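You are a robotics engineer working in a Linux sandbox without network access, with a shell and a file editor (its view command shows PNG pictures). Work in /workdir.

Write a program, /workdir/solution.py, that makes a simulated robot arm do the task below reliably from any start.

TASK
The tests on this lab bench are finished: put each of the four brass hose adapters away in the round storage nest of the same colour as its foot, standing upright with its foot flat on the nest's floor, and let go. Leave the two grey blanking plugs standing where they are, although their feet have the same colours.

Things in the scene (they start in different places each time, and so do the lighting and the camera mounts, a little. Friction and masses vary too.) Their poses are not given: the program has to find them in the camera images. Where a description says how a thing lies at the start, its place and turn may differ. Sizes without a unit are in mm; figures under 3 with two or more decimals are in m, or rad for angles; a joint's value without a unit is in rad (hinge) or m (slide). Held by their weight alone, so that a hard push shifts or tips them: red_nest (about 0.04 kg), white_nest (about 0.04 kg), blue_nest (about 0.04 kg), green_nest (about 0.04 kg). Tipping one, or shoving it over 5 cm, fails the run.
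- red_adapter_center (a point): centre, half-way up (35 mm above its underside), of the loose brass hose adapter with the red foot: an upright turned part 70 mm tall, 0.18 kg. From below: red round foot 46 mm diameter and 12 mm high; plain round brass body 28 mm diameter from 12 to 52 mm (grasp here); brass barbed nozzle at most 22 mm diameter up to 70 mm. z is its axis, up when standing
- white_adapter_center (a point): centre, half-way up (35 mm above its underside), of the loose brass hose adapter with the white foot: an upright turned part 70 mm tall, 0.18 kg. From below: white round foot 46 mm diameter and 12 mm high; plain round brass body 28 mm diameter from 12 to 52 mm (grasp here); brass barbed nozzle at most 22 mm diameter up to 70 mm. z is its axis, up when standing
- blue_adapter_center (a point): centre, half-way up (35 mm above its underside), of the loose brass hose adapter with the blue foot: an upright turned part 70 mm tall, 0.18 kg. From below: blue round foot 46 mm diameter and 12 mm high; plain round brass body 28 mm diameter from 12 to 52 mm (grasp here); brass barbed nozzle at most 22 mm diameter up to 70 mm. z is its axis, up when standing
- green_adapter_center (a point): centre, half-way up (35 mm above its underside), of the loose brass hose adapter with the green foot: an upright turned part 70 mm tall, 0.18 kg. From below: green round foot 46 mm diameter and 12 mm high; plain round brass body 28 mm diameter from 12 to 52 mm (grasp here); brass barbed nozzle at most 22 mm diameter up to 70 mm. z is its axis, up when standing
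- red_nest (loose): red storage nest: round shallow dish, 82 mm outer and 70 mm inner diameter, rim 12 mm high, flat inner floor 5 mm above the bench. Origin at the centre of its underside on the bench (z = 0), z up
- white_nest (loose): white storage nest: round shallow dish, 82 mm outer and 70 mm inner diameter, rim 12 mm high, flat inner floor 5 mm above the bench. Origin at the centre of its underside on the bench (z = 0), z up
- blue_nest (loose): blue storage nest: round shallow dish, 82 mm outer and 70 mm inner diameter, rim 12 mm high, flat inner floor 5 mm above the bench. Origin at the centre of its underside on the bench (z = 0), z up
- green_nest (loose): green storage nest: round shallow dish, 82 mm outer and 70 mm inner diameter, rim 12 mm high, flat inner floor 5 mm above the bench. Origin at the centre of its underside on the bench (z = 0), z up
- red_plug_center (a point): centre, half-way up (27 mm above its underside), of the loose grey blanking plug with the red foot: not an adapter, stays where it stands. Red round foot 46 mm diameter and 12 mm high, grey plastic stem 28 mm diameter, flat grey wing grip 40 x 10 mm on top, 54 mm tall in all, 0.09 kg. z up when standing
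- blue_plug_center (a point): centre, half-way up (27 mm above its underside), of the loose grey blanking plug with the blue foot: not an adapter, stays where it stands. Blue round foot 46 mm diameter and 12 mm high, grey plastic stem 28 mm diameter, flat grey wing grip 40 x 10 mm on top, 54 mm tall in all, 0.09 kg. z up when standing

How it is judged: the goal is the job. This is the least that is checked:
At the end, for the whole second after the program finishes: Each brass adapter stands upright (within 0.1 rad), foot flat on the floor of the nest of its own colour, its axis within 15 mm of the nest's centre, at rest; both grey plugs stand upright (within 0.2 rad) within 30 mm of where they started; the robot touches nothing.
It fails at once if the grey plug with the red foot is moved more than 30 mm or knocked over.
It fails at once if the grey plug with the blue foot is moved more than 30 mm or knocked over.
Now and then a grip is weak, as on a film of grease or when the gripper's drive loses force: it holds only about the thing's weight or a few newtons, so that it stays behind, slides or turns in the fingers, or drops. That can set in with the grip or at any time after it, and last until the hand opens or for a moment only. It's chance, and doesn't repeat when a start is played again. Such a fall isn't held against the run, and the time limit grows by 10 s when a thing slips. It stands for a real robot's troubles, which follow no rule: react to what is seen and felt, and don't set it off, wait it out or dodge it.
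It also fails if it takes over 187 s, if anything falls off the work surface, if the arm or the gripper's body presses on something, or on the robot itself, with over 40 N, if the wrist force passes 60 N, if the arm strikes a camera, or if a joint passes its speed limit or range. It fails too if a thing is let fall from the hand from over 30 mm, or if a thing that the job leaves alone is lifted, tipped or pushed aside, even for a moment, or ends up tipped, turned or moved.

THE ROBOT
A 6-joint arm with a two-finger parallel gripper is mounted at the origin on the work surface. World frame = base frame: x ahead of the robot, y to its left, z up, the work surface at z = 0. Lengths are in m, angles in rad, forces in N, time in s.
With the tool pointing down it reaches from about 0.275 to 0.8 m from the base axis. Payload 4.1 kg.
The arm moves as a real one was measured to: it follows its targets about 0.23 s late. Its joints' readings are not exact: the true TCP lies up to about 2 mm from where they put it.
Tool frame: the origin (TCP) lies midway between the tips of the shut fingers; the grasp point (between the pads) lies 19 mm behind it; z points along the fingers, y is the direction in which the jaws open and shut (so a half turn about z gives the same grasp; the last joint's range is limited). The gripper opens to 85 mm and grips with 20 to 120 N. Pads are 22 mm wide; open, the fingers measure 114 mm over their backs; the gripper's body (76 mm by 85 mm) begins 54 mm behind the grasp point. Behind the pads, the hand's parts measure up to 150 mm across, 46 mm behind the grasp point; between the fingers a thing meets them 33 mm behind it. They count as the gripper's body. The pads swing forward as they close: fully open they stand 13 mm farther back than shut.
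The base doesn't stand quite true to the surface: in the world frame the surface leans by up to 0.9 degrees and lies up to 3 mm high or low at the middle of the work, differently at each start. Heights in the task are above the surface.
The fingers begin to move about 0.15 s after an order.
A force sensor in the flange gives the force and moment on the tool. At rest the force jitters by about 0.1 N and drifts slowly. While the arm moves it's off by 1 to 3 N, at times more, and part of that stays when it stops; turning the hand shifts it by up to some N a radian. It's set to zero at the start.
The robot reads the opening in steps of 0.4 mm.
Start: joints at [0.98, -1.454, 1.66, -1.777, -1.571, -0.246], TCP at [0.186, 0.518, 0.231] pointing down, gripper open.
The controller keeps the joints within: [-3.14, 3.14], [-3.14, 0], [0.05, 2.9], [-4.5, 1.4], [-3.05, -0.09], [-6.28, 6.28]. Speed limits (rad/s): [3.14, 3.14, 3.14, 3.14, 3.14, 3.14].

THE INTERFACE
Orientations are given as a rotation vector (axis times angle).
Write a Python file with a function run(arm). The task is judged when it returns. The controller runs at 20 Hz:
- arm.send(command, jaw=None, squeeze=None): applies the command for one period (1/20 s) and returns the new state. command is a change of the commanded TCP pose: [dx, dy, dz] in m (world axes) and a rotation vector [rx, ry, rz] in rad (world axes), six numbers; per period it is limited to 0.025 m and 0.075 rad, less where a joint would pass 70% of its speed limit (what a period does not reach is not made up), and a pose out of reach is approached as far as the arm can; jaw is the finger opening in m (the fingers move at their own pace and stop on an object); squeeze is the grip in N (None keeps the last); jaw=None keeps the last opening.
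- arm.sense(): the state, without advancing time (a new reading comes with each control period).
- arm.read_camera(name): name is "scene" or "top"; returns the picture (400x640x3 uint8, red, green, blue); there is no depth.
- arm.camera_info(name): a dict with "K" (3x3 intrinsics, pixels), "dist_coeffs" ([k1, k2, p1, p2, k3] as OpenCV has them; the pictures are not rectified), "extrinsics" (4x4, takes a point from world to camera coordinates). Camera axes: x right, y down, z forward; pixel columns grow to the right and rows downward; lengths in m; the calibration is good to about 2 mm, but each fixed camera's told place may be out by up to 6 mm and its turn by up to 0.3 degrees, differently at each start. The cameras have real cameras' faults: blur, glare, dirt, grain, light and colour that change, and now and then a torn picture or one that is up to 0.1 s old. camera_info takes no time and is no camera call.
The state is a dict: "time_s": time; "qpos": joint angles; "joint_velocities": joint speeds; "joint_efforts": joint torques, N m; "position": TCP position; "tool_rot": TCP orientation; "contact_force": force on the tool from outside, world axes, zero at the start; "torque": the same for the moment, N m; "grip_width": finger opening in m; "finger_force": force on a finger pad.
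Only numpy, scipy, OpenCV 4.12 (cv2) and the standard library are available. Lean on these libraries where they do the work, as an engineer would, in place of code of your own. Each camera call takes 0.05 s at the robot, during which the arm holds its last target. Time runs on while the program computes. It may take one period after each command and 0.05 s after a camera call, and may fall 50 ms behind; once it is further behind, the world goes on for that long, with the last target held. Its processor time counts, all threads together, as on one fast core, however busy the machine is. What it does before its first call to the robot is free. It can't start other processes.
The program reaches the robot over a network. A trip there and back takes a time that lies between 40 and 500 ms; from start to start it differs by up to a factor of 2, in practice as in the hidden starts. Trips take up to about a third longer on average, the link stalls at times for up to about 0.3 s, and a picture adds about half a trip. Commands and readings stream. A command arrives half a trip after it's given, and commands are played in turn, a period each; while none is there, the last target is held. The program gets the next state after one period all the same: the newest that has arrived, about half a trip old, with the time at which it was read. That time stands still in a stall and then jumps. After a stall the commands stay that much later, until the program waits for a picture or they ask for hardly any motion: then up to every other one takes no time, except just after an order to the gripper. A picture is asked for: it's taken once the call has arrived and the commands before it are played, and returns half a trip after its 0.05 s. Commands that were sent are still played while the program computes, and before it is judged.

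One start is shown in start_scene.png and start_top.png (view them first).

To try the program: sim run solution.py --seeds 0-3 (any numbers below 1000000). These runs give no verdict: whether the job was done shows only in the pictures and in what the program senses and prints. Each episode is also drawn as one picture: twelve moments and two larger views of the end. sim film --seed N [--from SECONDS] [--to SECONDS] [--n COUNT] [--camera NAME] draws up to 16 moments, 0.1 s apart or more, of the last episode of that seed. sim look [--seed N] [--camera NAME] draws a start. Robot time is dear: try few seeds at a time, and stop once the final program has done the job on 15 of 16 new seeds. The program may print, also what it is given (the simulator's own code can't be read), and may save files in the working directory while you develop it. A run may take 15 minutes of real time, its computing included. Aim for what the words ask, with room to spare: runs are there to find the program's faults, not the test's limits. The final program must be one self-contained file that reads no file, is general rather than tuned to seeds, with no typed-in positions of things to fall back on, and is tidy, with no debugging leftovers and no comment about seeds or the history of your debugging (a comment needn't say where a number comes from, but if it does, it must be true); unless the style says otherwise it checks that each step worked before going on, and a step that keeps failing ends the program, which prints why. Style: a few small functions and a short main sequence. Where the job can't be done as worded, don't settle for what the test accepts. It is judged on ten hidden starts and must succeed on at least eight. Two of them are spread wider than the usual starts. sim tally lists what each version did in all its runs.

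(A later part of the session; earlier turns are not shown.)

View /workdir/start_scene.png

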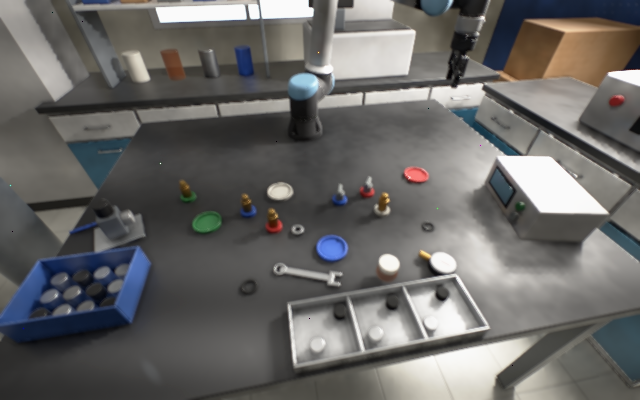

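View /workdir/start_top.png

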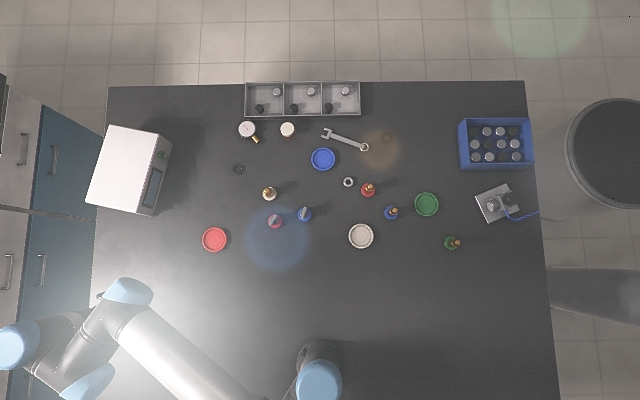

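```bash
cd /workdir; cat > vis.py <<'E'
import cv2
import numpy as np
from scipy import ndimage, optimize
from scipy.spatial.transform import Rotation

cv2.setNumThreads(1)

COLOURS = ("red", "white", "blue", "green")
PLUG_COLOURS = ("red", "blue")
CAMERAS = ("top", "scene")
UP = np.array([0.0, 0.0, 1.0])

# Shapes as stacks of cylinders: (radius, from, to) along the axis.
FOOT = [(0.023, 0.0, 0.012)]
BRASS = [(0.014, 0.012, 0.052), (0.010, 0.052, 0.070)]
NEST = [(0.041, 0.0, 0.012)]
NEST_FLOOR = 0.005

# The searched part of the bench, as a grid of (x, y) cells.
CELL = 0.002
CORNER = np.array([0.2, -0.56])
GRID = np.stack(np.mgrid[:320, :560], -1) * CELL + CORNER
RADIUS = np.linalg.norm(GRID, axis=-1)
IN_REACH = (RADIUS > 0.275) & (RADIUS < 0.81)
CIRCLE = np.array([(np.cos(a), np.sin(a)) for a in np.arange(24) * np.pi / 12])


class Failure(Exception):
    """A step that cannot be completed."""


class Camera:
    """One camera: its projection and the colour maps of its latest pictures."""

    def __init__(self, name, info):
        self.name, self.K, self.dist = name, info["K"], info["dist_coeffs"]
        self.extrinsics = info["extrinsics"]
        self.P = self.projection(np.zeros(6), np.zeros(3))

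    def projection(self, error, bench):
        """Matrix from (x, y, height over the bench) to pixels, for a mount error and a bench plane."""
        turn = Rotation.from_rotvec(error[3:]).as_matrix()
        pose = turn @ self.extrinsics[:3]
        pose[:, 3] += error[:3]
        lean = np.eye(4)
        lean[2, [0, 1, 3]] = bench
        return self.K @ pose @ lean

    def plan(self, image, height):
        """An image resampled on the grid, at a height over the bench."""
        cells = np.array([[0, CELL, CORNER[0]], [CELL, 0, CORNER[1]], [0, 0, height], [0, 0, 1]])
        return cv2.warpPerspective(image, self.P @ cells, RADIUS.shape[::-1],
                                   flags=cv2.INTER_LINEAR | cv2.WARP_INVERSE_MAP)

    def load(self, pictures):
        """Turn pictures into maps of how much each colour stands out from the grey bench."""
        image = cv2.undistort(np.median(pictures, axis=0).astype(np.uint8), self.K, self.dist)
        grey = np.median(self.plan(image, 0.0)[IN_REACH], axis=0)
        gain = (grey.min() / grey).astype(np.float32)
        image = np.minimum(image * gain, 255 * gain.min())
        excess = cv2.GaussianBlur(image, (0, 0), 0.6) - cv2.medianBlur(image.astype(np.uint8), 61)
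        r, g, b = cv2.split(excess)
        contrast = np.percentile(self.plan(np.ptp(excess, axis=2), 0.0)[IN_REACH], 98)
        maps = {"red": r - g - abs(g - b), "green": g - np.maximum(r, b), "blue": b - np.maximum(r, g),
                "white": excess.min(axis=2), "brass": g - b - 2 * np.maximum(g - r, 0)}
        self.maps = {name: np.maximum(m, 0) / np.float32(contrast) for name, m in maps.items()}
        self.contrast=contrast


def project(P, points):
    pixels = points @ P[:, :3].T + P[:, 3]
    return pixels[..., :2] / pixels[..., 2:]


def on_bench(P, pixels, height):
    """Where the rays through some pixels cross a height over the bench."""
    H = np.column_stack([P[:, 0], P[:, 1], P[:, 2] * height + P[:, 3]])
    return cv2.perspectiveTransform(pixels[None], np.linalg.inv(H))[0]


def around(image, radius):
    """Stack of a grid image's values on a circle around every cell."""
    return np.stack([np.roll(image, shift, (0, 1)) for shift in np.rint(CIRCLE * radius / CELL).astype(int)])


def disc_score(image, radius):
    """How well a disc of this radius, brighter than its surroundings, fits at every cell."""
    step = around(image, radius - 0.005) - around(image, radius + 0.005)
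    return np.sqrt(np.maximum(step, 0)).mean(axis=0) ** 2


def peak(score):
    cell = np.unravel_index(np.argmax(score * IN_REACH), score.shape)
    return GRID[cell], score[cell]


def beyond(xy, distance):
    return np.linalg.norm(GRID - xy, axis=-1) > distance


def silhouette(camera, shape, base, axis, corner, size):
    """Soft mask of a shape in a square window of the camera's picture."""
    side = np.cross(axis, [1.0, 0.0, 0.0]) if abs(axis[2]) > 0.7 else np.cross(axis, UP)
    side /= np.linalg.norm(side)
    ring = CIRCLE @ np.array([side, np.cross(axis, side)])
    mask = np.zeros((4 * size, 4 * size), np.uint8)
    for radius, low, high in shape:
        points = base + np.vstack([radius * ring + low * axis, radius * ring + high * axis])
        fine = (project(camera.P, points) - corner + 0.5) * 4 - 0.5
        cv2.fillConvexPoly(mask, cv2.convexHull(np.rint(fine * 16).astype(np.int32)), 255, cv2.LINE_AA, 4)
    mask = cv2.resize(mask, (size, size), interpolation=cv2.INTER_AREA)
    return cv2.GaussianBlur(mask.astype(np.float32) / 255, (0, 0), 0.9)


def match(camera, layers, base, axis=UP, size=56):
    """Correlation of the picture with (colour, shape) layers, of which later ones hide earlier ones."""
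    corner = np.rint(project(camera.P, base + 0.025 * axis)) - size // 2
    free, scores = 1.0, []
    for colour, shape in reversed(layers):
        mask = silhouette(camera, shape, base, axis, corner, size)
        seen = cv2.getRectSubPix(camera.maps[colour], (size, size), tuple(corner + (size - 1) / 2))
        weight = (np.minimum(8 * cv2.GaussianBlur(mask, (0, 0), 2.0), 1) * free).ravel() + 1e-9
        cov = np.cov(mask.ravel(), np.sqrt(seen.ravel()+0.02), aweights=weight)
        scores.append(cov[0, 1] / np.sqrt(cov[0, 0] * (cov[1, 1] + 1e-3)))
        free = free * (1 - mask)
    return np.mean(scores)


def climb(score, start, steps):
    """Local maximum of a function: (place, value)."""
    simplex = np.vstack([np.zeros(len(steps)), np.eye(len(steps))])
    found = optimize.minimize(lambda v: -score(start + v * steps), simplex[0], method="Nelder-Mead",
                              options=dict(initial_simplex=simplex, xatol=0.08, fatol=1.0, maxfev=50 * len(steps)))
    return start + found.x * steps, -found.fun


def refine(cameras, layers, xy, height=0.0):
    """Best place near xy for an upright thing: (xy, match)."""
    return climb(lambda p: np.mean([match(c, layers, np.append(p, height)) for c in cameras]), xy, np.full(2, 0.004))


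def find_nests(top):
    nests = {}
    for colour in COLOURS:
        score = disc_score(top.plan(top.maps[colour], 0.010), NEST[0][0])
        xy, s = peak(score)
        nests[colour], q = refine([top], [(colour, NEST)], xy)
        if DEBUG: print('  nest',colour,nests[colour].round(4),'%.2f 2nd %.2f q %.2f'%(s,peak(score*beyond(xy,.05))[1],q))
    return nests


def brass_columns(cameras):
    """How clearly both cameras show brass standing over every cell."""
    score = 1.0
    for camera in cameras:
        slices = [cv2.blur(camera.plan(camera.maps["brass"], h), (5, 5)) for h in (0.025, 0.040, 0.060)]
        score = score * np.prod(slices, axis=0) ** (1 / 6)
    return score


def calibrate(cameras, sightings):
    """Mount errors and bench plane that make the cameras agree, within their stated tolerances.

    sightings[i] holds the places at which camera i, as told, sees the same things."""
    height = 0.008
    pixels = [project(c.P, np.column_stack([s, np.full(len(s), height)])) for c, s in zip(cameras, sightings)]
    spread = np.array(([0.003] * 3 + [np.radians(0.15)] * 3) * 2 + [np.radians(0.45)] * 2 + [0.002])

    def unpack(v):
        v = v * spread
        bench = np.array([v[12], v[13], v[14] - 0.55 * v[12]])
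        return [c.projection(e, bench) for c, e in zip(cameras, v[:12].reshape(2, 6))], bench

    def residuals(v):
        first, second = (on_bench(P, p, height) for P, p in zip(unpack(v)[0], pixels))
        gap = (first - second).ravel() / 0.001
        return np.concatenate([v, gap / (1 + (gap / 2) ** 2) ** 0.25])

    sol=optimize.least_squares(residuals, np.zeros(15), ftol=1e-4)
    if DEBUG: print('  cal',sol.x.round(1),'\n  res',sol.fun[15:].round(1))
    projections, bench = unpack(sol.x)
    for camera, P in zip(cameras, projections):
        camera.P = P
    return bench
DEBUG=1
E
cat > t1.py <<'E'
from vis import *
import pickle,glob,time
for f in sorted(glob.glob('data/*.pkl')):
    d=pickle.load(open(f,'rb'));t=time.process_time()
    cams=[Camera(c,d['info'][c]) for c in CAMERAS]
    for c in cams:c.load(d['img'][c.name])
    t1=time.process_time()
    print(f,[c.contrast for c in cams])
    nests=find_nests(cams[0]);t2=time.process_time()
    s=[refine(cams[1:],[(c,NEST)],nests[c]) for c in COLOURS]
    print('  ',[(((a[0]-nests[c])*1000).round(1).tolist(),round(float(a[1]),2)) for a,c in zip(s,COLOURS)])
    b=calibrate(cams,[np.array(list(nests.values())),np.array([a[0] for a in s])]);t3=time.process_time()
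    sc=brass_columns(cams)
    for i in range(6):
        xy,v=peak(sc);sc=sc*beyond(xy,.035)
        m=[np.mean([match(cam,[(c,FOOT),('brass',BRASS)],np.append(xy,0)) for cam in cams]) for c in COLOURS]
        c=COLOURS[np.argmax(m)]
        r=[refine([cam],[(c,FOOT),('brass',BRASS)],xy) for cam in cams]
        rb=refine(cams,[('brass',BRASS)],xy)
        print('  ',xy.round(3),'%.2f'%v,np.round(m,2),c,[(((a[0]-xy)*1000).round(1).tolist(),round(float(a[1]),2)) for a in r+[rb]])
    print('  t',np.diff([t,t1,t2,t3,time.process_time()]).round(2))
E
OMP_NUM_THREADS=1 python3 t1.py > t1.txt; head -c 28000 t1.txt
```

```text
data/000.pkl [np.float32(83.35362), np.float32(77.61622)]
  nest red [0.4885 0.294 ] 0.76 2nd 0.07 q 0.97
  nest white [ 0.5465 -0.0919] 1.65 2nd 0.20 q 0.97
  nest blue [0.7127 0.0961] 0.66 2nd 0.05 q 0.98
  nest green [ 0.7079 -0.1386] 0.52 2nd 0.03 q 0.98
   [([-28.6, 8.4], 0.85), ([-20.2, -0.1], 0.97), ([-19.1, 1.6], 0.97), ([-15.4, -1.1], 0.97)]
  cal [-0.2 -1.   0.4  1.  -0.2 -0.  -0.4 -1.9 -0.5  1.8  0.1 -0.3 -0.9  1.6
  1. ] 
  res [ 0.4 -0.6  0.2 -0.1  0.1  0.7 -0.3  0.1]
   [ 0.352 -0.292] 0.64 [0.53 0.93 0.41 0.44] white [([-0.4, 0.5], 0.95), ([2.3, 1.1], 0.93), ([0.2, -0.2], 0.96)]
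   [0.564 0.258] 0.61 [0.36 0.5  0.35 0.77] green [([0.6, -5.3], 0.89), ([0.4, -4.3], 0.87), ([1.6, -3.9], 0.88)]
   [ 0.588 -0.208] 0.59 [0.89 0.48 0.39 0.4 ] red [([2.0, -1.0], 0.93), ([3.6, -0.9], 0.91), ([3.2, -1.8], 0.92)]
   [0.5   0.022] 0.57 [0.39 0.46 0.78 0.34] blue [([-1.4, -1.8], 0.8), ([0.9, -2.6], 0.83), ([-0.9, -1.5], 0.78)]
   [0.732 0.2  ] 0.15 [0.16 0.14 0.17 0.21] green [([-6.6, 4.5], 0.42), ([12.4, 2.3], 0.34), ([2.3, 8.3], 0.51)]
   [0.766 0.19 ] 0.08 [ 0.17 -0.02  0.07  0.1 ] red [([10.3, 1.9], 0.17), ([-5.0, 2.0], 0.33), ([1.3, -5.2], 0.3)]
  t [0.36 1.01 0.09 0.51]
data/001.pkl [np.float32(75.21893), np.float32(77.54024)]
  nest red [0.5623 0.2867] 0.93 2nd 0.08 q 0.99
  nest white [ 0.6667 -0.277 ] 1.70 2nd 0.18 q 0.98
  nest blue [ 0.5091 -0.0236] 0.75 2nd 0.05 q 0.98
  nest green [ 0.396 -0.201] 0.51 2nd 0.05 q 0.98
   [([-14.4, 3.3], 0.98), ([-7.6, 4.5], 0.97), ([-8.2, 2.7], 0.97), ([-3.1, 3.8], 0.98)]
  cal [ 0.3 -1.1 -0.7  1.1  0.3  0.3  0.1 -0.3  1.   0.   0.2 -0.5  1.1  1.4
  0.3] 
  res [ 0.6  0.2  0.4 -0.  -0.2  0.2 -0.5 -0.5]
   [0.49  0.084] 0.72 [0.43 0.63 0.41 0.88] green [([-0.2, -2.3], 0.89), ([-0.5, -1.8], 0.92), ([0.2, -2.0], 0.93)]
   [ 0.64  -0.048] 0.67 [0.45 0.91 0.47 0.44] white [([-2.1, -0.6], 0.93), ([-1.5, -0.3], 0.92), ([-1.2, -1.2], 0.96)]
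   [0.394 0.164] 0.65 [0.89 0.48 0.42 0.43] red [([1.4, -2.3], 0.92), ([2.3, -3.1], 0.95), ([1.1, -2.7], 0.94)]
   [ 0.596 -0.182] 0.57 [0.4  0.54 0.83 0.36] blue [([-0.8, 0.3], 0.81), ([0.2, 0.1], 0.85), ([0.1, -1.5], 0.81)]
   [0.542 0.504] 0.12 [0.29 0.25 0.25 0.21] red [([3.7, 5.0], 0.37), ([2.4, -5.1], 0.24), ([-2.7, 1.9], 0.54)]
   [0.734 0.206] 0.12 [0.19 0.1  0.12 0.2 ] green [([-5.8, 3.6], 0.36), ([29.3, -18.9], 0.32), ([-2.4, 4.3], 0.5)]
  t [0.19 0.2  0.08 0.73]
data/002.pkl [np.float32(86.08371), np.float32(98.92072)]
  nest red [ 0.6132 -0.3655] 0.86 2nd 0.07 q 0.98
  nest white [0.4766 0.3183] 1.30 2nd 0.27 q 0.97
  nest blue [0.692 0.03 ] 0.62 2nd 0.03 q 0.98
  nest green [ 0.4407 -0.1238] 0.54 2nd 0.04 q 0.98
   [([5.1, 3.4], 0.98), ([3.1, -0.1], 0.96), ([5.1, 1.4], 0.98), ([5.2, 2.5], 0.98)]
  cal [ 0.2  0.1 -0.3 -0.2  0.2  0.2  0.3  0.5  0.3 -0.3  0.1 -0.1 -0.5  0.2
 -0.2] 
  res [ 0.4 -0.   0.6  0.4 -0.7 -0.1 -0.3 -0.4]
   [0.652 0.184] 0.57 [0.37 0.81 0.36 0.53] white [([-0.9, -3.5], 0.91), ([-0.6, -2.4], 0.83), ([0.1, -3.0], 0.92)]
   [0.458 0.14 ] 0.54 [0.41 0.47 0.76 0.37] blue [([0.0, -3.7], 0.79), ([3.1, -3.7], 0.84), ([0.1, -1.7], 0.79)]
   [ 0.588 -0.122] 0.52 [0.36 0.61 0.38 0.8 ] green [([-0.7, -4.5], 0.89), ([-1.3, -3.4], 0.9), ([0.1, -4.4], 0.87)]
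   [ 0.402 -0.25 ] 0.50 [0.93 0.52 0.44 0.45] red [([1.2, -0.6], 0.93), ([2.2, 0.3], 0.95), ([1.4, -0.5], 0.95)]
   [0.502 0.542] 0.10 [0.25 0.19 0.14 0.2 ] red [([-3.4, 14.1], 0.26), ([-1.7, -0.4], 0.34), ([-6.1, 2.1], 0.52)]
   [0.796 0.076] 0.09 [0.09 0.19 0.14 0.14] white [([-16.0, 27.5], 0.34), ([-3.8, -14.0], 0.39), ([-10.2, -7.9], 0.33)]
  t [0.26 0.26 0.07 0.69]
data/003.pkl [np.float32(86.41892), np.float32(91.100204)]
  nest red [ 0.6829 -0.1872] 0.84 2nd 0.06 q 0.98
  nest white [ 0.432  -0.1105] 1.36 2nd 0.17 q 0.97
  nest blue [0.6562 0.0954] 0.62 2nd 0.04 q 0.98
  nest green [0.3676 0.2888] 0.55 2nd 0.04 q 0.98
   [([-1.0, -1.6], 0.98), ([3.2, -1.8], 0.98), ([0.9, -3.4], 0.98), ([8.3, -6.2], 0.97)]
  cal [-0.1 -0.2 -0.4  0.2 -0.2 -0.2 -0.1  0.4  0.5 -0.6 -0.2  0.3  1.  -0.7
 -0.2] 
  res [-0.   0.1 -0.  -0.2  0.4  0.1 -0.3  0.1]
   [0.51  0.006] 0.62 [0.42 0.69 0.41 0.88] green [([1.3, -1.3], 0.89), ([1.7, -1.4], 0.91), ([1.4, -1.4], 0.88)]
   [ 0.58  -0.072] 0.56 [0.92 0.54 0.44 0.43] red [([-0.1, -0.8], 0.92), ([1.0, -1.0], 0.94), ([0.1, -1.0], 0.93)]
   [0.46  0.098] 0.55 [0.36 0.84 0.39 0.51] white [([1.0, -3.0], 0.91), ([3.2, -3.4], 0.93), ([1.1, -3.3], 0.93)]
   [ 0.552 -0.292] 0.44 [0.35 0.44 0.78 0.37] blue [([0.8, 2.1], 0.79), ([1.0, 2.5], 0.83), ([-0.2, 0.5], 0.74)]
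   [0.734 0.204] 0.13 [0.27 0.12 0.22 0.26] red [([-2.4, 5.8], 0.47), ([13.1, -3.3], 0.27), ([0.5, 5.4], 0.57)]
   [ 0.572 -0.56 ] 0.12 [ 0.01 -0.05  0.04  0.03] blue [([11.1, 11.7], 0.11), ([-5.8, -9.1], 0.34), ([13.3, 13.1], 0.21)]
  t [0.23 0.25 0.09 0.67]
data/004.pkl [np.float32(75.62616), np.float32(78.65015)]
  nest red [0.4081 0.3145] 0.95 2nd 0.07 q 0.99
  nest white [ 0.4601 -0.0266] 1.55 2nd 0.17 q 0.97
  nest blue [ 0.5876 -0.3055] 0.81 2nd 0.05 q 0.99
  nest green [0.6291 0.0279] 0.50 2nd 0.03 q 0.98
   [([-1.8, -0.8], 0.98), ([1.0, -2.3], 0.98), ([5.5, -2.1], 0.98), ([0.8, -3.1], 0.98)]
  cal [-0.2  0.1  0.  -0.1 -0.3  0.  -0.2  0.2 -0.   0.   0.  -0.2 -0.2  1.1
 -0.1] 
  res [-0.4 -0.3  0.7 -0.1 -0.9 -0.2  0.5  0.7]
   [ 0.548 -0.166] 0.62 [0.9  0.5  0.43 0.42] red [([-0.8, -1.6], 0.93), ([1.4, -2.6], 0.93), ([0.4, -2.7], 0.94)]
   [0.54  0.056] 0.62 [0.35 0.57 0.41 0.88] green [([-0.2, -0.8], 0.89), ([-0.5, -2.3], 0.92), ([0.1, -1.4], 0.91)]
   [ 0.402 -0.348] 0.52 [0.41 0.5  0.82 0.36] blue [([0.9, -0.8], 0.82), ([4.4, 1.6], 0.86), ([0.2, -2.3], 0.81)]
   [0.608 0.228] 0.46 [0.56 0.86 0.43 0.43] white [([0.5, -1.6], 0.85), ([-0.1, -2.2], 0.92), ([0.3, -2.4], 0.94)]
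   [ 0.566 -0.56 ] 0.10 [ 0.08 -0.01  0.13  0.1 ] blue [([18.6, -31.0], 0.12), ([7.5, -3.0], 0.27), ([-13.3, 4.4], 0.4)]
   [ 0.58  -0.526] 0.07 [0.13 0.11 0.13 0.11] blue [([3.9, -11.8], 0.08), ([-18.2, -8.2], 0.33), ([3.6, 3.8], 0.24)]
  t [0.21 0.27 0.08 0.98]
data/g000096.pkl [np.float32(74.53465), np.float32(73.8068)]
  nest red [ 0.6703 -0.2253] 0.98 2nd 0.09 q 0.98
  nest white [ 0.7109 -0.0251] 1.37 2nd 0.20 q 0.97
  nest blue [ 0.4978 -0.0934] 0.84 2nd 0.06 q 0.98
  nest green [0.5775 0.34  ] 0.42 2nd 0.03 q 0.97
   [([3.1, 10.9], 0.98), ([1.6, 10.4], 0.98), ([4.1, 10.1], 0.98), ([6.2, 8.2], 0.96)]
  cal [ 1.   0.1 -0.3 -0.1  1.   0.1  1.   0.3  0.3 -0.3  0.5  0.   0.4 -0.5
 -0.2] 
  res [-0.8 -0.1  1.2 -0.4  0.2  0.1 -0.5  0.1]
   [0.434 0.09 ] 0.70 [0.49 0.84 0.41 0.37] white [([-0.8, -3.9], 0.9), ([-0.1, -3.0], 0.93), ([-0.8, -3.4], 0.93)]
   [ 0.592 -0.044] 0.68 [0.34 0.59 0.44 0.87] green [([0.7, -2.1], 0.89), ([1.8, -2.3], 0.92), ([1.7, -2.5], 0.93)]
   [ 0.378 -0.336] 0.52 [0.92 0.51 0.43 0.44] red [([0.9, -0.5], 0.91), ([1.5, 0.3], 0.94), ([1.1, -1.0], 0.92)]
   [ 0.492 -0.192] 0.51 [0.35 0.48 0.81 0.34] blue [([-1.9, 0.9], 0.8), ([-1.7, 1.0], 0.85), ([-1.4, -0.1], 0.76)]
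   [ 0.568 -0.56 ] 0.10 [ 0.04 -0.07  0.04  0.01] red [([20.7, -15.4], 0.32), ([-18.0, -13.4], 0.29), ([-12.2, -23.7], 0.26)]
   [0.734 0.198] 0.09 [0.12 0.07 0.13 0.18] green [([-7.5, 12.8], 0.38), ([24.3, -7.1], 0.34), ([-1.7, 11.0], 0.53)]
  t [0.24 0.26 0.09 0.67]
data/g003447.pkl [np.float32(75.63036), np.float32(65.376656)]
  nest red [0.5677 0.3364] 1.11 2nd 0.08 q 0.99
  nest white [ 0.5658 -0.1328] 1.59 2nd 0.20 q 0.97
  nest blue [ 0.5893 -0.2822] 0.68 2nd 0.04 q 0.98
  nest green [0.6711 0.0568] 0.46 2nd 0.04 q 0.98
   [([3.9, 0.6], 0.46), ([-5.7, 5.6], 0.98), ([-3.8, 6.6], 0.98), ([-3.7, 3.8], 0.97)]
  cal [ 0.5 -0.5 -0.7  0.6  0.5 -0.2  0.5  0.2  0.8 -0.3  0.3  0.4  0.6 -1.2
 -0. ] 
  res [-1.1  0.2  1.9 -0.2 -1.5 -0.3  1.4  0.1]
   [0.496 0.236] 0.79 [0.48 0.78 0.47 0.5 ] white [([0.8, -1.2], 0.95), ([-8.1, 3.0], 0.75), ([0.0, -1.4], 0.92)]
   [ 0.39  -0.256] 0.77 [0.43 0.66 0.42 0.89] green [([-0.9, -0.4], 0.88), ([-3.9, -0.5], 0.93), ([-0.7, -1.2], 0.9)]
   [ 0.442 -0.312] 0.76 [0.93 0.45 0.46 0.46] red [([-0.8, 2.0], 0.94), ([-0.4, 1.5], 0.95), ([-0.3, 1.2], 0.96)]
   [0.638 0.22 ] 0.65 [0.39 0.34 0.77 0.37] blue [([-1.3, -2.0], 0.82), ([-2.0, -2.1], 0.79), ([0.3, -1.0], 0.76)]
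   [ 0.57 -0.56] 0.14 [0.13 0.05 0.17 0.13] blue [([3.2, 8.8], 0.12), ([-10.6, -8.7], 0.29), ([7.3, 4.7], 0.37)]
   [0.484 0.558] 0.12 [0.24 0.16 0.18 0.17] red [([7.0, 3.2], 0.39), ([-0.5, -7.7], 0.28), ([3.2, -5.0], 0.52)]
  t [0.2  0.27 0.1  0.75]
data/g007322.pkl [np.float32(71.8631), np.float32(81.76506)]
  nest red [0.677  0.0584] 0.99 2nd 0.06 q 0.99
  nest white [ 0.5355 -0.0405] 1.63 2nd 0.24 q 0.97
  nest blue [0.3866 0.3009] 0.69 2nd 0.04 q 0.99
  nest green [ 0.5687 -0.1828] 0.50 2nd 0.04 q 0.98
   [([0.0, -6.0], 0.98), ([0.5, -5.5], 0.98), ([-0.0, -6.3], 0.98), ([3.8, -6.0], 0.97)]
  cal [-0.5 -0.  -0.   0.  -0.6  0.1 -0.5  0.2  0.1 -0.2 -0.4 -0.2  0.3  0.7
 -0.1] 
  res [ 0.3  0.2  1.  -0.4 -0.2  0.  -1.2  0.3]
   [0.55  0.242] 0.51 [0.4  0.49 0.39 0.85] green [([0.3, -2.8], 0.9), ([-1.1, -2.4], 0.89), ([0.2, -2.0], 0.88)]
   [0.68 0.16] 0.50 [0.42 0.79 0.4  0.48] white [([1.1, -3.6], 0.91), ([-0.8, -1.7], 0.8), ([1.3, -3.6], 0.91)]
   [0.516 0.144] 0.49 [0.83 0.34 0.39 0.39] red [([1.1, -4.5], 0.93), ([1.6, -3.0], 0.91), ([1.4, -3.5], 0.91)]
   [ 0.496 -0.314] 0.45 [0.38 0.47 0.8  0.36] blue [([1.7, 0.1], 0.81), ([4.6, 0.7], 0.84), ([1.8, -2.2], 0.8)]
   [0.642 0.486] 0.06 [0.12 0.09 0.16 0.15] blue [([17.7, -13.4], 0.14), ([14.1, -5.5], 0.34), ([-0.5, 16.6], 0.42)]
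   [ 0.568 -0.56 ] 0.06 [ 0.03 -0.09  0.03  0.04] green [([14.1, -11.1], 0.22), ([-17.6, -66.4], 0.28), ([13.6, -24.0], 0.23)]
  t [0.28 0.27 0.1  0.66]
data/g007392.pkl [np.float32(96.66349), np.float32(78.06035)]
  nest red [ 0.6581 -0.0473] 1.03 2nd 0.07 q 0.99
  nest white [ 0.6047 -0.2771] 1.44 2nd 0.16 q 0.98
  nest blue [ 0.4545 -0.0993] 0.61 2nd 0.04 q 0.98
  nest green [0.4188 0.3251] 0.53 2nd 0.05 q 0.98
   [([6.3, -5.8], 0.98), ([8.0, -6.2], 0.98), ([7.5, -5.9], 0.98), ([-0.8, -3.0], 0.98)]
  cal [-0.6  0.5  0.4 -0.5 -0.6  0.1 -0.5  0.3 -0.5 -0.1 -0.1 -0.4 -0.1  1.4
 -0.2] 
  res [-0.5  0.2  0.8  0.2 -1.2  0.   0.6 -0.2]
   [0.524 0.066] 0.62 [0.44 0.55 0.36 0.87] green [([-2.6, -1.4], 0.89), ([-3.7, -0.3], 0.92), ([-1.9, -1.0], 0.91)]
   [ 0.408 -0.244] 0.61 [0.4  0.91 0.46 0.45] white [([0.6, 1.5], 0.93), ([2.2, 0.2], 0.92), ([1.1, 0.6], 0.93)]
   [0.416 0.22 ] 0.58 [0.89 0.4  0.43 0.44] red [([0.8, -3.7], 0.93), ([1.8, -2.4], 0.93), ([0.7, -1.9], 0.93)]
   [0.634 0.168] 0.47 [0.37 0.38 0.75 0.33] blue [([-1.3, -3.0], 0.81), ([-2.7, -2.0], 0.8), ([-0.1, -1.0], 0.72)]
   [ 0.444 -0.24 ] 0.05 [0.08 0.07 0.07 0.07] red [([22.2, -17.7], 0.02), ([-32.3, -3.5], 0.44), ([-34.7, -3.3], 0.93)]
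   [ 0.574 -0.56 ] 0.05 [0.01 0.01 0.11 0.08] blue [([4.2, -41.6], 0.14), ([-13.4, -5.7], 0.37), ([9.1, 9.7], 0.23)]
  t [0.21 0.21 0.05 0.52]
data/g007583.pkl [np.float32(68.76754), np.float32(56.63643)]
  nest red [ 0.4846 -0.3306] 1.04 2nd 0.07 q 0.98
  nest white [0.4769 0.0275] 1.49 2nd 0.20 q 0.97
  nest blue [0.3441 0.286 ] 0.81 2nd 0.05 q 0.99
  nest green [ 0.559  -0.0567] 0.48 2nd 0.04 q 0.98
   [([-3.1, -4.0], 0.97), ([2.6, -2.6], 0.96), ([11.3, -3.4], 0.97), ([2.3, -3.8], 0.97)]
  cal [-0.3  0.4  0.4 -0.4 -0.4 -0.8 -0.3 -0.  -0.5 -0.2  0.2  0.9  0.6 -1.5
 -0. ] 
  res [-0.   0.2  1.2 -0.3 -1.  -0.5 -0.2  0.8]
   [ 0.61  -0.198] 0.56 [0.38 0.55 0.38 0.79] green [([4.1, -3.3], 0.9), ([4.8, -2.2], 0.89), ([4.6, -3.2], 0.88)]
   [ 0.4  -0.25] 0.52 [0.54 0.88 0.5  0.43] white [([1.8, -2.7], 0.93), ([2.7, -0.3], 0.9), ([1.7, -2.2], 0.9)]
   [ 0.366 -0.32 ] 0.47 [0.91 0.54 0.44 0.42] red [([1.5, -1.5], 0.93), ([1.7, -0.6], 0.92), ([1.6, -1.6], 0.92)]
   [0.594 0.078] 0.39 [0.34 0.3  0.73 0.33] blue [([0.1, -3.1], 0.8), ([-0.3, -2.6], 0.75), ([2.9, -1.7], 0.72)]
   [0.742 0.196] 0.09 [0.15 0.1  0.14 0.19] green [([-15.9, 6.6], 0.34), ([17.8, -7.9], 0.25), ([-7.9, 9.5], 0.47)]
   [ 0.546 -0.56 ] 0.08 [0.17 0.14 0.13 0.2 ] green [([12.6, -11.5], 0.2), ([5.5, 6.4], 0.34), ([5.7, 5.2], 0.45)]
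  t [0.2  0.23 0.09 0.68]
data/g008212.pkl [np.float32(67.13984), np.float32(87.13308)]
  nest red [ 0.5425 -0.3377] 1.05 2nd 0.09 q 0.98
  nest white [0.4045 0.3844] 1.34 2nd 0.20 q 0.95
  nest blue [ 0.5076 -0.0157] 0.76 2nd 0.05 q 0.98
  nest green [0.6467 0.0647] 0.46 2nd 0.04 q 0.98
   [([-3.6, 0.1], 0.97), ([-5.9, 4.3], 0.96), ([-2.9, 0.9], 0.97), ([-3.9, 0.3], 0.97)]
  cal [-0.1 -0.1  0.1  0.2  0.  -0.5 -0.1 -0.4 -0.2  0.4  0.5  0.1 -0.1  0.4
  0.2] 
  res [ 0.4 -0.2  0.2 -0.5 -1.   0.1  0.3  0.7]
   [0.608 0.248] 0.59 [0.39 0.51 0.37 0.77] green [([1.6, -4.6], 0.9), ([1.4, -5.4], 0.89), ([1.6, -3.5], 0.88)]
   [ 0.684 -0.102] 0.56 [0.42 0.85 0.45 0.53] white [([1.3, -2.4], 0.93), ([0.0, -2.3], 0.87), ([1.5, -2.5], 0.94)]
   [0.406 0.25 ] 0.54 [0.42 0.42 0.74 0.37] blue [([-0.1, -3.5], 0.74), ([3.1, -4.9], 0.86), ([-1.1, -0.0], 0.79)]
   [0.53  0.102] 0.52 [0.86 0.47 0.43 0.43] red [([0.3, -3.1], 0.94), ([2.3, -3.6], 0.91), ([0.5, -2.3], 0.92)]
   [0.75  0.194] 0.06 [ 0.05 -0.07  0.01  0.04] red [([20.5, 5.5], 0.08), ([-1.2, 8.7], 0.28), ([13.4, -4.1], 0.28)]
   [ 0.556 -0.56 ] 0.06 [0.18 0.03 0.2  0.13] blue [([-5.4, 4.9], 0.18), ([-3.4, 7.4], 0.27), ([-6.0, 5.4], 0.38)]
  t [0.19 0.19 0.05 0.48]
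data/g010972.pkl [np.float32(80.22063), np.float32(66.34614)]
  nest red [0.4628 0.3753] 0.91 2nd 0.06 q 0.99
  nest white [0.6276 0.0084] 1.39 2nd 0.16 q 0.97
  nest blue [ 0.5706 -0.3591] 0.61 2nd 0.05 q 0.98
  nest green [ 0.4906 -0.0984] 0.54 2nd 0.04 q 0.98
   [([7.6, -1.1], 0.97), ([4.3, -2.8], 0.97), ([0.8, -3.2], 0.98), ([2.4, -1.8], 0.97)]
  cal [-0.3  0.5  0.4 -0.5 -0.2 -0.7 -0.2  0.1 -0.6 -0.   0.3  0.5 -0.1 -0.6
 -0.1] 
  res [-0.4 -0.5 -0.   0.7 -0.1 -0.   0.3 -0.1]
   [ 0.394 -0.166] 0.65 [0.35 0.91 0.39 0.55] white [([-0.2, -1.5], 0.93), ([0.2, -0.1], 0.92), ([0.6, -1.0], 0.92)]
   [ 0.666 -0.092] 0.64 [0.37 0.49 0.79 0.36] blue [([-1.3, -1.5], 0.83), ([0.8, -3.1], 0.85), ([1.3, -2.3], 0.82)]
   [ 0.436 -0.438] 0.58 [0.39 0.65 0.41 0.89] green [([0.0, -3.2], 0.92), ([-0.5, -2.3], 0.92), ([-0.3, -3.5], 0.91)]
   [0.534 0.068] 0.55 [0.82 0.54 0.32 0.39] red [([-0.2, -3.5], 0.9), ([1.4, -4.3], 0.91), ([1.1, -3.3], 0.9)]
   [ 0.43  -0.158] 0.12 [0.18 0.13 0.08 0.08] red [([12.4, -4.3], 0.29), ([-16.8, -5.7], 0.46), ([9.6, -2.7], 0.39)]
   [ 0.566 -0.56 ] 0.08 [ 0.08 -0.04  0.12  0.06] blue [([-10.0, 1.2], 0.12), ([-9.1, 16.4], 0.35), ([-14.0, 11.7], 0.33)]
  t [0.18 0.2  0.05 1.54]
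data/g011969.pkl [np.float32(77.41375), np.float32(96.89884)]
  nest red [0.6488 0.044 ] 1.20 2nd 0.06 q 0.99
  nest white [ 0.4598 -0.0775] 1.83 2nd 0.14 q 0.97
  nest blue [0.403  0.2817] 0.73 2nd 0.05 q 0.99
  nest green [ 0.6357 -0.2824] 0.45 2nd 0.03 q 0.98
   [([6.9, 4.0], 0.97), ([5.9, 5.0], 0.98), ([13.5, 3.3], 0.98), ([1.8, 2.8], 0.98)]
  cal [ 0.4  0.6  0.3 -0.6  0.3 -0.7  0.5  0.1 -0.5 -0.5  0.6  0.7  0.7 -1.4
 -0.1] 
  res [ 0.2 -0.2  0.2 -0.5 -0.6 -0.2  0.   0.7]
   [ 0.532 -0.166] 0.58 [0.47 0.89 0.53 0.44] white [([-1.3, -2.0], 0.93), ([0.3, -2.0], 0.93), ([-1.2, -2.3], 0.95)]
   [0.456 0.134] 0.58 [0.4  0.52 0.39 0.84] green [([0.7, -2.4], 0.89), ([0.3, -2.8], 0.88), ([0.9, -1.9], 0.86)]
   [0.598 0.16 ] 0.54 [0.85 0.42 0.39 0.38] red [([-0.8, -4.0], 0.94), ([0.6, -3.7], 0.91), ([-0.7, -2.9], 0.9)]
   [ 0.438 -0.372] 0.52 [0.41 0.48 0.82 0.39] blue [([0.7, 1.1], 0.82), ([3.2, 1.2], 0.86), ([-0.0, -1.4], 0.81)]
   [ 0.574 -0.56 ] 0.13 [-0.03  0.01  0.13  0.07] blue [([9.0, -1.5], 0.2), ([-15.4, 20.2], 0.35), ([11.0, -1.5], 0.28)]
   [ 0.546 -0.538] 0.09 [0.14 0.11 0.1  0.16] green [([1.8, 4.3], 0.15), ([7.3, -5.5], 0.33), ([5.1, -4.1], 0.42)]
  t [0.35 0.36 0.08 0.92]
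data/g017204.pkl [np.float32(83.72974), np.float32(84.722626)]
  nest red [ 0.4546 -0.1125] 0.79 2nd 0.08 q 0.97
  nest white [0.5775 0.0683] 0.92 2nd 0.15 q 0.97
  nest blue [ 0.5232 -0.375 ] 0.64 2nd 0.05 q 0.96
  nest green [0.5154 0.2632] 0.28 2nd 0.05 q 0.54
   [([3.0, 1.4], 0.98), ([-1.5, 2.2], 0.98), ([1.9, 0.2], 0.98), ([-0.2, 4.9], 0.87)]
  cal [ 0.1  0.3  0.4 -0.3  0.1 -0.1  0.1 -0.4 -0.6  0.   0.3 -0.1  1.1  0.4
  0.1] 
  res [-1.4  0.   1.4  0.4  0.3  0.3 -0.4 -0.9]
   [ 0.53  -0.172] 0.70 [0.39 0.66 0.35 0.82] green [([4.6, -2.7], 0.9), ([4.3, -1.7], 0.91), ([4.5, -2.8], 0.9)]
   [0.468 0.036] 0.57 [0.79 0.46 0.4  0.39] red [([4.8, -2.6], 0.91), ([7.6, -2.9], 0.95), ([5.3, -2.7], 0.94)]
   [0.602 0.224] 0.53 [0.34 0.75 0.36 0.42] white [([4.2, -1.8], 0.86), ([5.1, -3.2], 0.87), ([3.9, -3.4], 0.87)]
   [0.484 0.174] 0.41 [0.39 0.48 0.82 0.38] blue [([0.2, -0.5], 0.8), ([2.8, -1.1], 0.85), ([0.8, 0.9], 0.78)]
   [ 0.574 -0.56 ] 0.07 [0.02 0.   0.06 0.08] green [([15.6, 4.9], 0.22), ([-14.6, 11.1], 0.25), ([-13.7, 9.6], 0.25)]
   [0.488 0.558] 0.04 [0.28 0.15 0.03 0.11] red [([-2.0, 8.3], 0.45), ([-33.0, 26.8], 0.26), ([-8.4, 8.1], 0.34)]
  t [0.23 0.29 0.08 0.73]
data/g020889.pkl [np.float32(84.72637), np.float32(87.78782)]
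  nest red [ 0.5578 -0.1997] 1.16 2nd 0.07 q 0.99
  nest white [ 0.4491 -0.0083] 1.64 2nd 0.20 q 0.98
  nest blue [0.3949 0.1918] 0.59 2nd 0.05 q 0.98
  nest green [0.5886 0.0784] 0.53 2nd 0.02 q 0.99
   [([10.8, 3.4], 0.98), ([7.5, 3.9], 0.98), ([6.9, 3.3], 0.89), ([9.3, 3.5], 0.97)]
  cal [ 0.4  0.7  0.2 -0.8  0.3  0.3  0.5  0.6 -0.3 -0.2  0.2 -0.2 -0.8  0.5
 -0.3] 
  res [-0.6  0.1  0.9 -0.5 -0.   0.4 -0.4 -0.2]
   [0.502 0.15 ] 0.62 [0.37 0.84 0.36 0.42] white [([-2.8, -1.2], 0.9), ([0.3, -1.8], 0.85), ([-2.3, -1.8], 0.87)]
   [0.56  0.248] 0.61 [0.42 0.46 0.36 0.86] green [([-1.5, -2.1], 0.91), ([-0.9, -3.0], 0.9), ([-1.4, -1.8], 0.89)]
   [ 0.546 -0.308] 0.54 [0.93 0.53 0.4  0.45] red [([-0.1, -1.3], 0.95), ([1.2, -1.1], 0.94), ([-0.1, -1.8], 0.93)]
   [ 0.414 -0.246] 0.49 [0.41 0.51 0.82 0.39] blue [([0.1, 1.2], 0.8), ([1.5, 1.2], 0.85), ([-0.8, -0.6], 0.79)]
   [ 0.53 -0.56] 0.07 [0.1  0.13 0.04 0.15] green [([0.4, -16.7], 0.34), ([18.8, 11.5], 0.3), ([2.4, -15.0], 0.41)]
   [ 0.57 -0.56] 0.06 [ 0.07 -0.03  0.05  0.05] red [([16.5, -2.1], 0.41), ([-27.1, -7.4], 0.35), ([10.2, -19.6], 0.29)]
  t [0.24 0.26 0.09 0.97]
data/g020934.pkl [np.float32(83.67635), np.float32(88.76781)]
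  nest red [ 0.6327 -0.2038] 0.90 2nd 0.06 q 0.98
  nest white [ 0.501  -0.0272] 1.33 2nd 0.16 q 0.97
  nest blue [ 0.6277 -0.0857] 0.73 2nd 0.05 q 0.98
  nest green [0.5215 0.3035] 0.47 2nd 0.03 q 0.98
   [([-4.3, 6.3], 0.96), ([-6.7, 7.3], 0.97), ([-5.2, 6.3], 0.93), ([-8.4, 4.9], 0.9)]
  cal [ 0.7 -0.6 -0.5  0.6  0.5  0.5  0.6 -0.2  0.7  0.3  0.  -0.2 -0.6  0.5
  0.2] 
  res [-0.4  0.1  0.5 -1.3 -0.2 -0.2  0.3  1. ]
   [0.558 0.178] 0.68 [0.43 0.49 0.42 0.9 ] green [([-0.9, 0.5], 0.9), ([-1.0, 1.5], 0.92), ([0.2, 1.2], 0.92)]
   [0.432 0.202] 0.65 [0.88 0.48 0.43 0.45] red [([-3.3, -1.8], 0.91), ([0.1, -2.0], 0.95), ([-2.6, -0.8], 0.95)]
   [ 0.424 -0.322] 0.65 [0.41 0.88 0.54 0.47] white [([1.1, -1.4], 0.95), ([6.5, 0.7], 0.91), ([1.8, -1.9], 0.95)]
   [ 0.52  -0.208] 0.61 [0.42 0.57 0.81 0.36] blue [([1.4, -0.1], 0.81), ([3.4, 1.1], 0.85), ([2.2, -1.1], 0.8)]
   [0.502 0.546] 0.11 [0.3  0.15 0.12 0.19] red [([-6.7, -3.6], 0.31), ([11.5, -10.6], 0.4), ([-6.4, 4.7], 0.48)]
   [0.524 0.518] 0.08 [0.2  0.12 0.17 0.14] red [([-5.6, 4.1], 0.1), ([-10.7, 17.6], 0.4), ([15.4, -13.0], 0.42)]
  t [0.24 0.23 0.1  0.85]
data/g022928.pkl [np.float32(73.99795), np.float32(33.56365)]
  nest red [ 0.6251 -0.3181] 0.98 2nd 0.07 q 0.98
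  nest white [ 0.663  -0.0011] 1.48 2nd 0.18 q 0.98
  nest blue [0.5709 0.3945] 0.64 2nd 0.04 q 0.98
  nest green [ 0.5152 -0.1805] 0.52 2nd 0.04 q 0.98
   [([-14.3, -6.7], 0.98), ([-15.2, -3.7], 0.96), ([-16.8, -1.7], 0.96), ([-16.1, -5.5], 0.97)]
  cal [-0.4 -0.9  0.1  1.  -0.6  0.2 -0.7 -1.2 -0.   0.8 -0.7  0.  -0.   0.1
  0.7] 
  res [-0.2  0.4  0.2 -0.3  0.1  0.2  0.3 -0.1]
   [ 0.542 -0.44 ] 0.57 [0.32 0.54 0.35 0.77] green [([5.1, -2.1], 0.89), ([4.1, -0.8], 0.86), ([4.6, -2.4], 0.82)]
   [ 0.66  -0.094] 0.57 [0.35 0.42 0.74 0.29] blue [([1.4, -3.6], 0.83), ([2.2, -3.2], 0.81), ([3.7, -3.7], 0.77)]
   [ 0.41 -0.13] 0.55 [0.71 0.39 0.32 0.34] red [([6.0, -3.7], 0.93), ([5.1, -1.5], 0.79), ([5.2, -2.8], 0.79)]
   [0.672 0.106] 0.44 [0.43 0.77 0.25 0.43] white [([-2.4, -3.3], 0.91), ([-1.3, -2.1], 0.78), ([-0.6, -3.4], 0.87)]
   [ 0.572 -0.544] 0.09 [0.05 0.07 0.12 0.09] blue [([9.8, -22.9], 0.16), ([-17.0, -3.2], 0.33), ([-2.3, 5.3], 0.2)]
   [0.736 0.206] 0.08 [0.19 0.07 0.18 0.22] green [([-11.2, 0.8], 0.42), ([16.6, -9.2], 0.24), ([-4.8, 3.8], 0.47)]
  t [0.25 0.27 0.14 0.65]
data/g028622.pkl [np.float32(68.495346), np.float32(87.9212)]
  nest red [ 0.4456 -0.1049] 1.07 2nd 0.08 q 0.98
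  nest white [ 0.6111 -0.2513] 1.87 2nd 0.20 q 0.98
  nest blue [ 0.7155 -0.0462] 0.76 2nd 0.05 q 0.99
  nest green [0.4733 0.3615] 0.47 2nd 0.03 q 0.98
   [([-10.7, -3.2], 0.98), ([-12.1, -5.2], 0.97), ([-11.8, -4.0], 0.98), ([-15.2, 1.0], 0.97)]
  cal [-0.5 -0.7  0.2  0.7 -0.5 -0.4 -0.6 -1.1 -0.2  0.7  0.1 -0.   0.7  0.7
  0.6] 
  res [-1.1 -0.5  1.   0.4 -0.1  0.5  0.4 -0.3]
   [0.518 0.172] 0.71 [0.43 0.59 0.43 0.86] green [([-2.4, -1.4], 0.89), ([-3.1, -0.7], 0.91), ([-2.1, -0.7], 0.91)]
   [ 0.588 -0.028] 0.67 [0.3  0.87 0.43 0.51] white [([-1.5, -2.4], 0.93), ([-0.4, -1.4], 0.88), ([0.4, -2.3], 0.93)]
   [ 0.488 -0.194] 0.67 [0.93 0.51 0.45 0.45] red [([0.8, 0.3], 0.92), ([3.4, 0.2], 0.95), ([1.7, -0.6], 0.96)]
   [ 0.5  -0.02] 0.64 [0.47 0.57 0.76 0.38] blue [([-0.4, -1.6], 0.79), ([-3.4, -1.3], 0.78), ([-1.0, -1.8], 0.82)]
   [0.732 0.204] 0.11 [0.17 0.11 0.16 0.22] green [([-7.5, 5.5], 0.42), ([27.1, -13.3], 0.28), ([-0.9, 7.4], 0.55)]
   [0.616 0.484] 0.06 [0.1  0.07 0.11 0.12] green [([10.2, -26.7], 0.16), ([9.3, -10.8], 0.26), ([1.7, -8.1], 0.3)]
  t [0.23 0.86 0.1  0.64]
data/g032345.pkl [np.float32(78.863556), np.float32(74.02822)]
  nest red [ 0.536  -0.2245] 0.88 2nd 0.07 q 0.98
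  nest white [0.5202 0.117 ] 1.33 2nd 0.19 q 0.98
  nest blue [ 0.5337 -0.0317] 0.83 2nd 0.05 q 0.99
  nest green [0.5347 0.2554] 0.52 2nd 0.04 q 0.98
   [([-9.9, 8.0], 0.97), ([-10.3, 9.3], 0.96), ([-9.8, 8.3], 0.97), ([-9.7, 8.9], 0.95)]
  cal [ 0.7 -0.6 -0.2  0.7  0.7  0.1  0.6 -0.7  0.3  0.6  0.4 -0.  -0.1 -0.1
  0.4] 
  res [-0.  -0.1  0.4 -0.5 -0.1 -0.  -0.1  0.4]
   [ 0.46  -0.308] 0.55 [0.47 0.92 0.5  0.5 ] white [([1.2, -0.8], 0.94), ([1.7, 0.1], 0.92), ([1.1, -1.0], 0.96)]
   [ 0.574 -0.324] 0.54 [0.4  0.61 0.4  0.85] green [([3.6, -1.9], 0.89), ([2.6, -0.6], 0.91), ([3.0, -2.1], 0.87)]
   [0.622 0.192] 0.50 [0.28 0.43 0.77 0.37] blue [([-1.4, -2.5], 0.8), ([-1.6, -2.6], 0.83), ([0.2, -1.0], 0.75)]
   [ 0.684 -0.138] 0.47 [0.91 0.44 0.4  0.42] red [([-2.5, 0.4], 0.93), ([-2.2, -0.3], 0.93), ([-1.7, -0.0], 0.91)]
   [0.528 0.51 ] 0.10 [0.2  0.13 0.2  0.19] blue [([-1.2, 5.5], 0.24), ([24.2, -28.2], 0.25), ([-1.9, 3.7], 0.43)]
   [0.502 0.538] 0.10 [0.17 0.13 0.11 0.15] red [([-4.0, -3.9], 0.22), ([23.7, -26.0], 0.18), ([-2.9, -1.6], 0.36)]
  t [0.24 0.24 0.11 0.8 ]
data/g039322.pkl [np.float32(97.38316), np.float32(67.19708)]
  nest red [ 0.6518 -0.1148] 0.94 2nd 0.07 q 0.98
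  nest white [0.5411 0.3361] 1.05 2nd 0.21 q 0.97
  nest blue [ 0.5913 -0.3194] 0.61 2nd 0.05 q 0.98
  nest green [ 0.4636 -0.0544] 0.54 2nd 0.03 q 0.98
   [([-4.8, 2.4], 0.98), ([0.4, 2.5], 0.95), ([-7.6, 3.3], 0.97), ([-2.0, 3.4], 0.97)]
  cal [ 0.2 -0.3 -0.1  0.3  0.3 -0.6  0.1 -0.3  0.1  0.   0.5  0.4  0.8 -0.9
  0.2] 
  res [-0.   0.6  0.1 -0.3  1.  -0.3 -1.  -0.1]
   [ 0.568 -0.206] 0.55 [0.9  0.48 0.42 0.44] red [([0.1, -2.2], 0.94), ([1.8, -2.2], 0.93), ([0.8, -2.2], 0.94)]
   [0.53  0.166] 0.55 [0.45 0.88 0.36 0.48] white [([-1.1, -2.3], 0.92), ([-0.5, -1.6], 0.9), ([-0.6, -2.0], 0.94)]
   [ 0.378 -0.226] 0.53 [0.43 0.72 0.41 0.89] green [([0.1, -2.0], 0.9), ([2.4, -0.4], 0.92), ([-0.4, -1.9], 0.92)]
   [0.41  0.162] 0.49 [0.43 0.42 0.74 0.35] blue [([0.4, -3.6], 0.76), ([1.9, -4.4], 0.85), ([-1.4, -2.2], 0.78)]
   [ 0.558 -0.56 ] 0.08 [ 0.07 -0.01  0.15  0.09] blue [([19.1, -23.8], 0.19), ([-5.1, -4.2], 0.32), ([4.0, 4.3], 0.3)]
   [0.732 0.2  ] 0.08 [0.21 0.1  0.17 0.18] red [([-0.3, 9.2], 0.51), ([20.6, -8.4], 0.36), ([0.4, 6.8], 0.54)]
  t [0.3  0.28 0.1  0.77]
```

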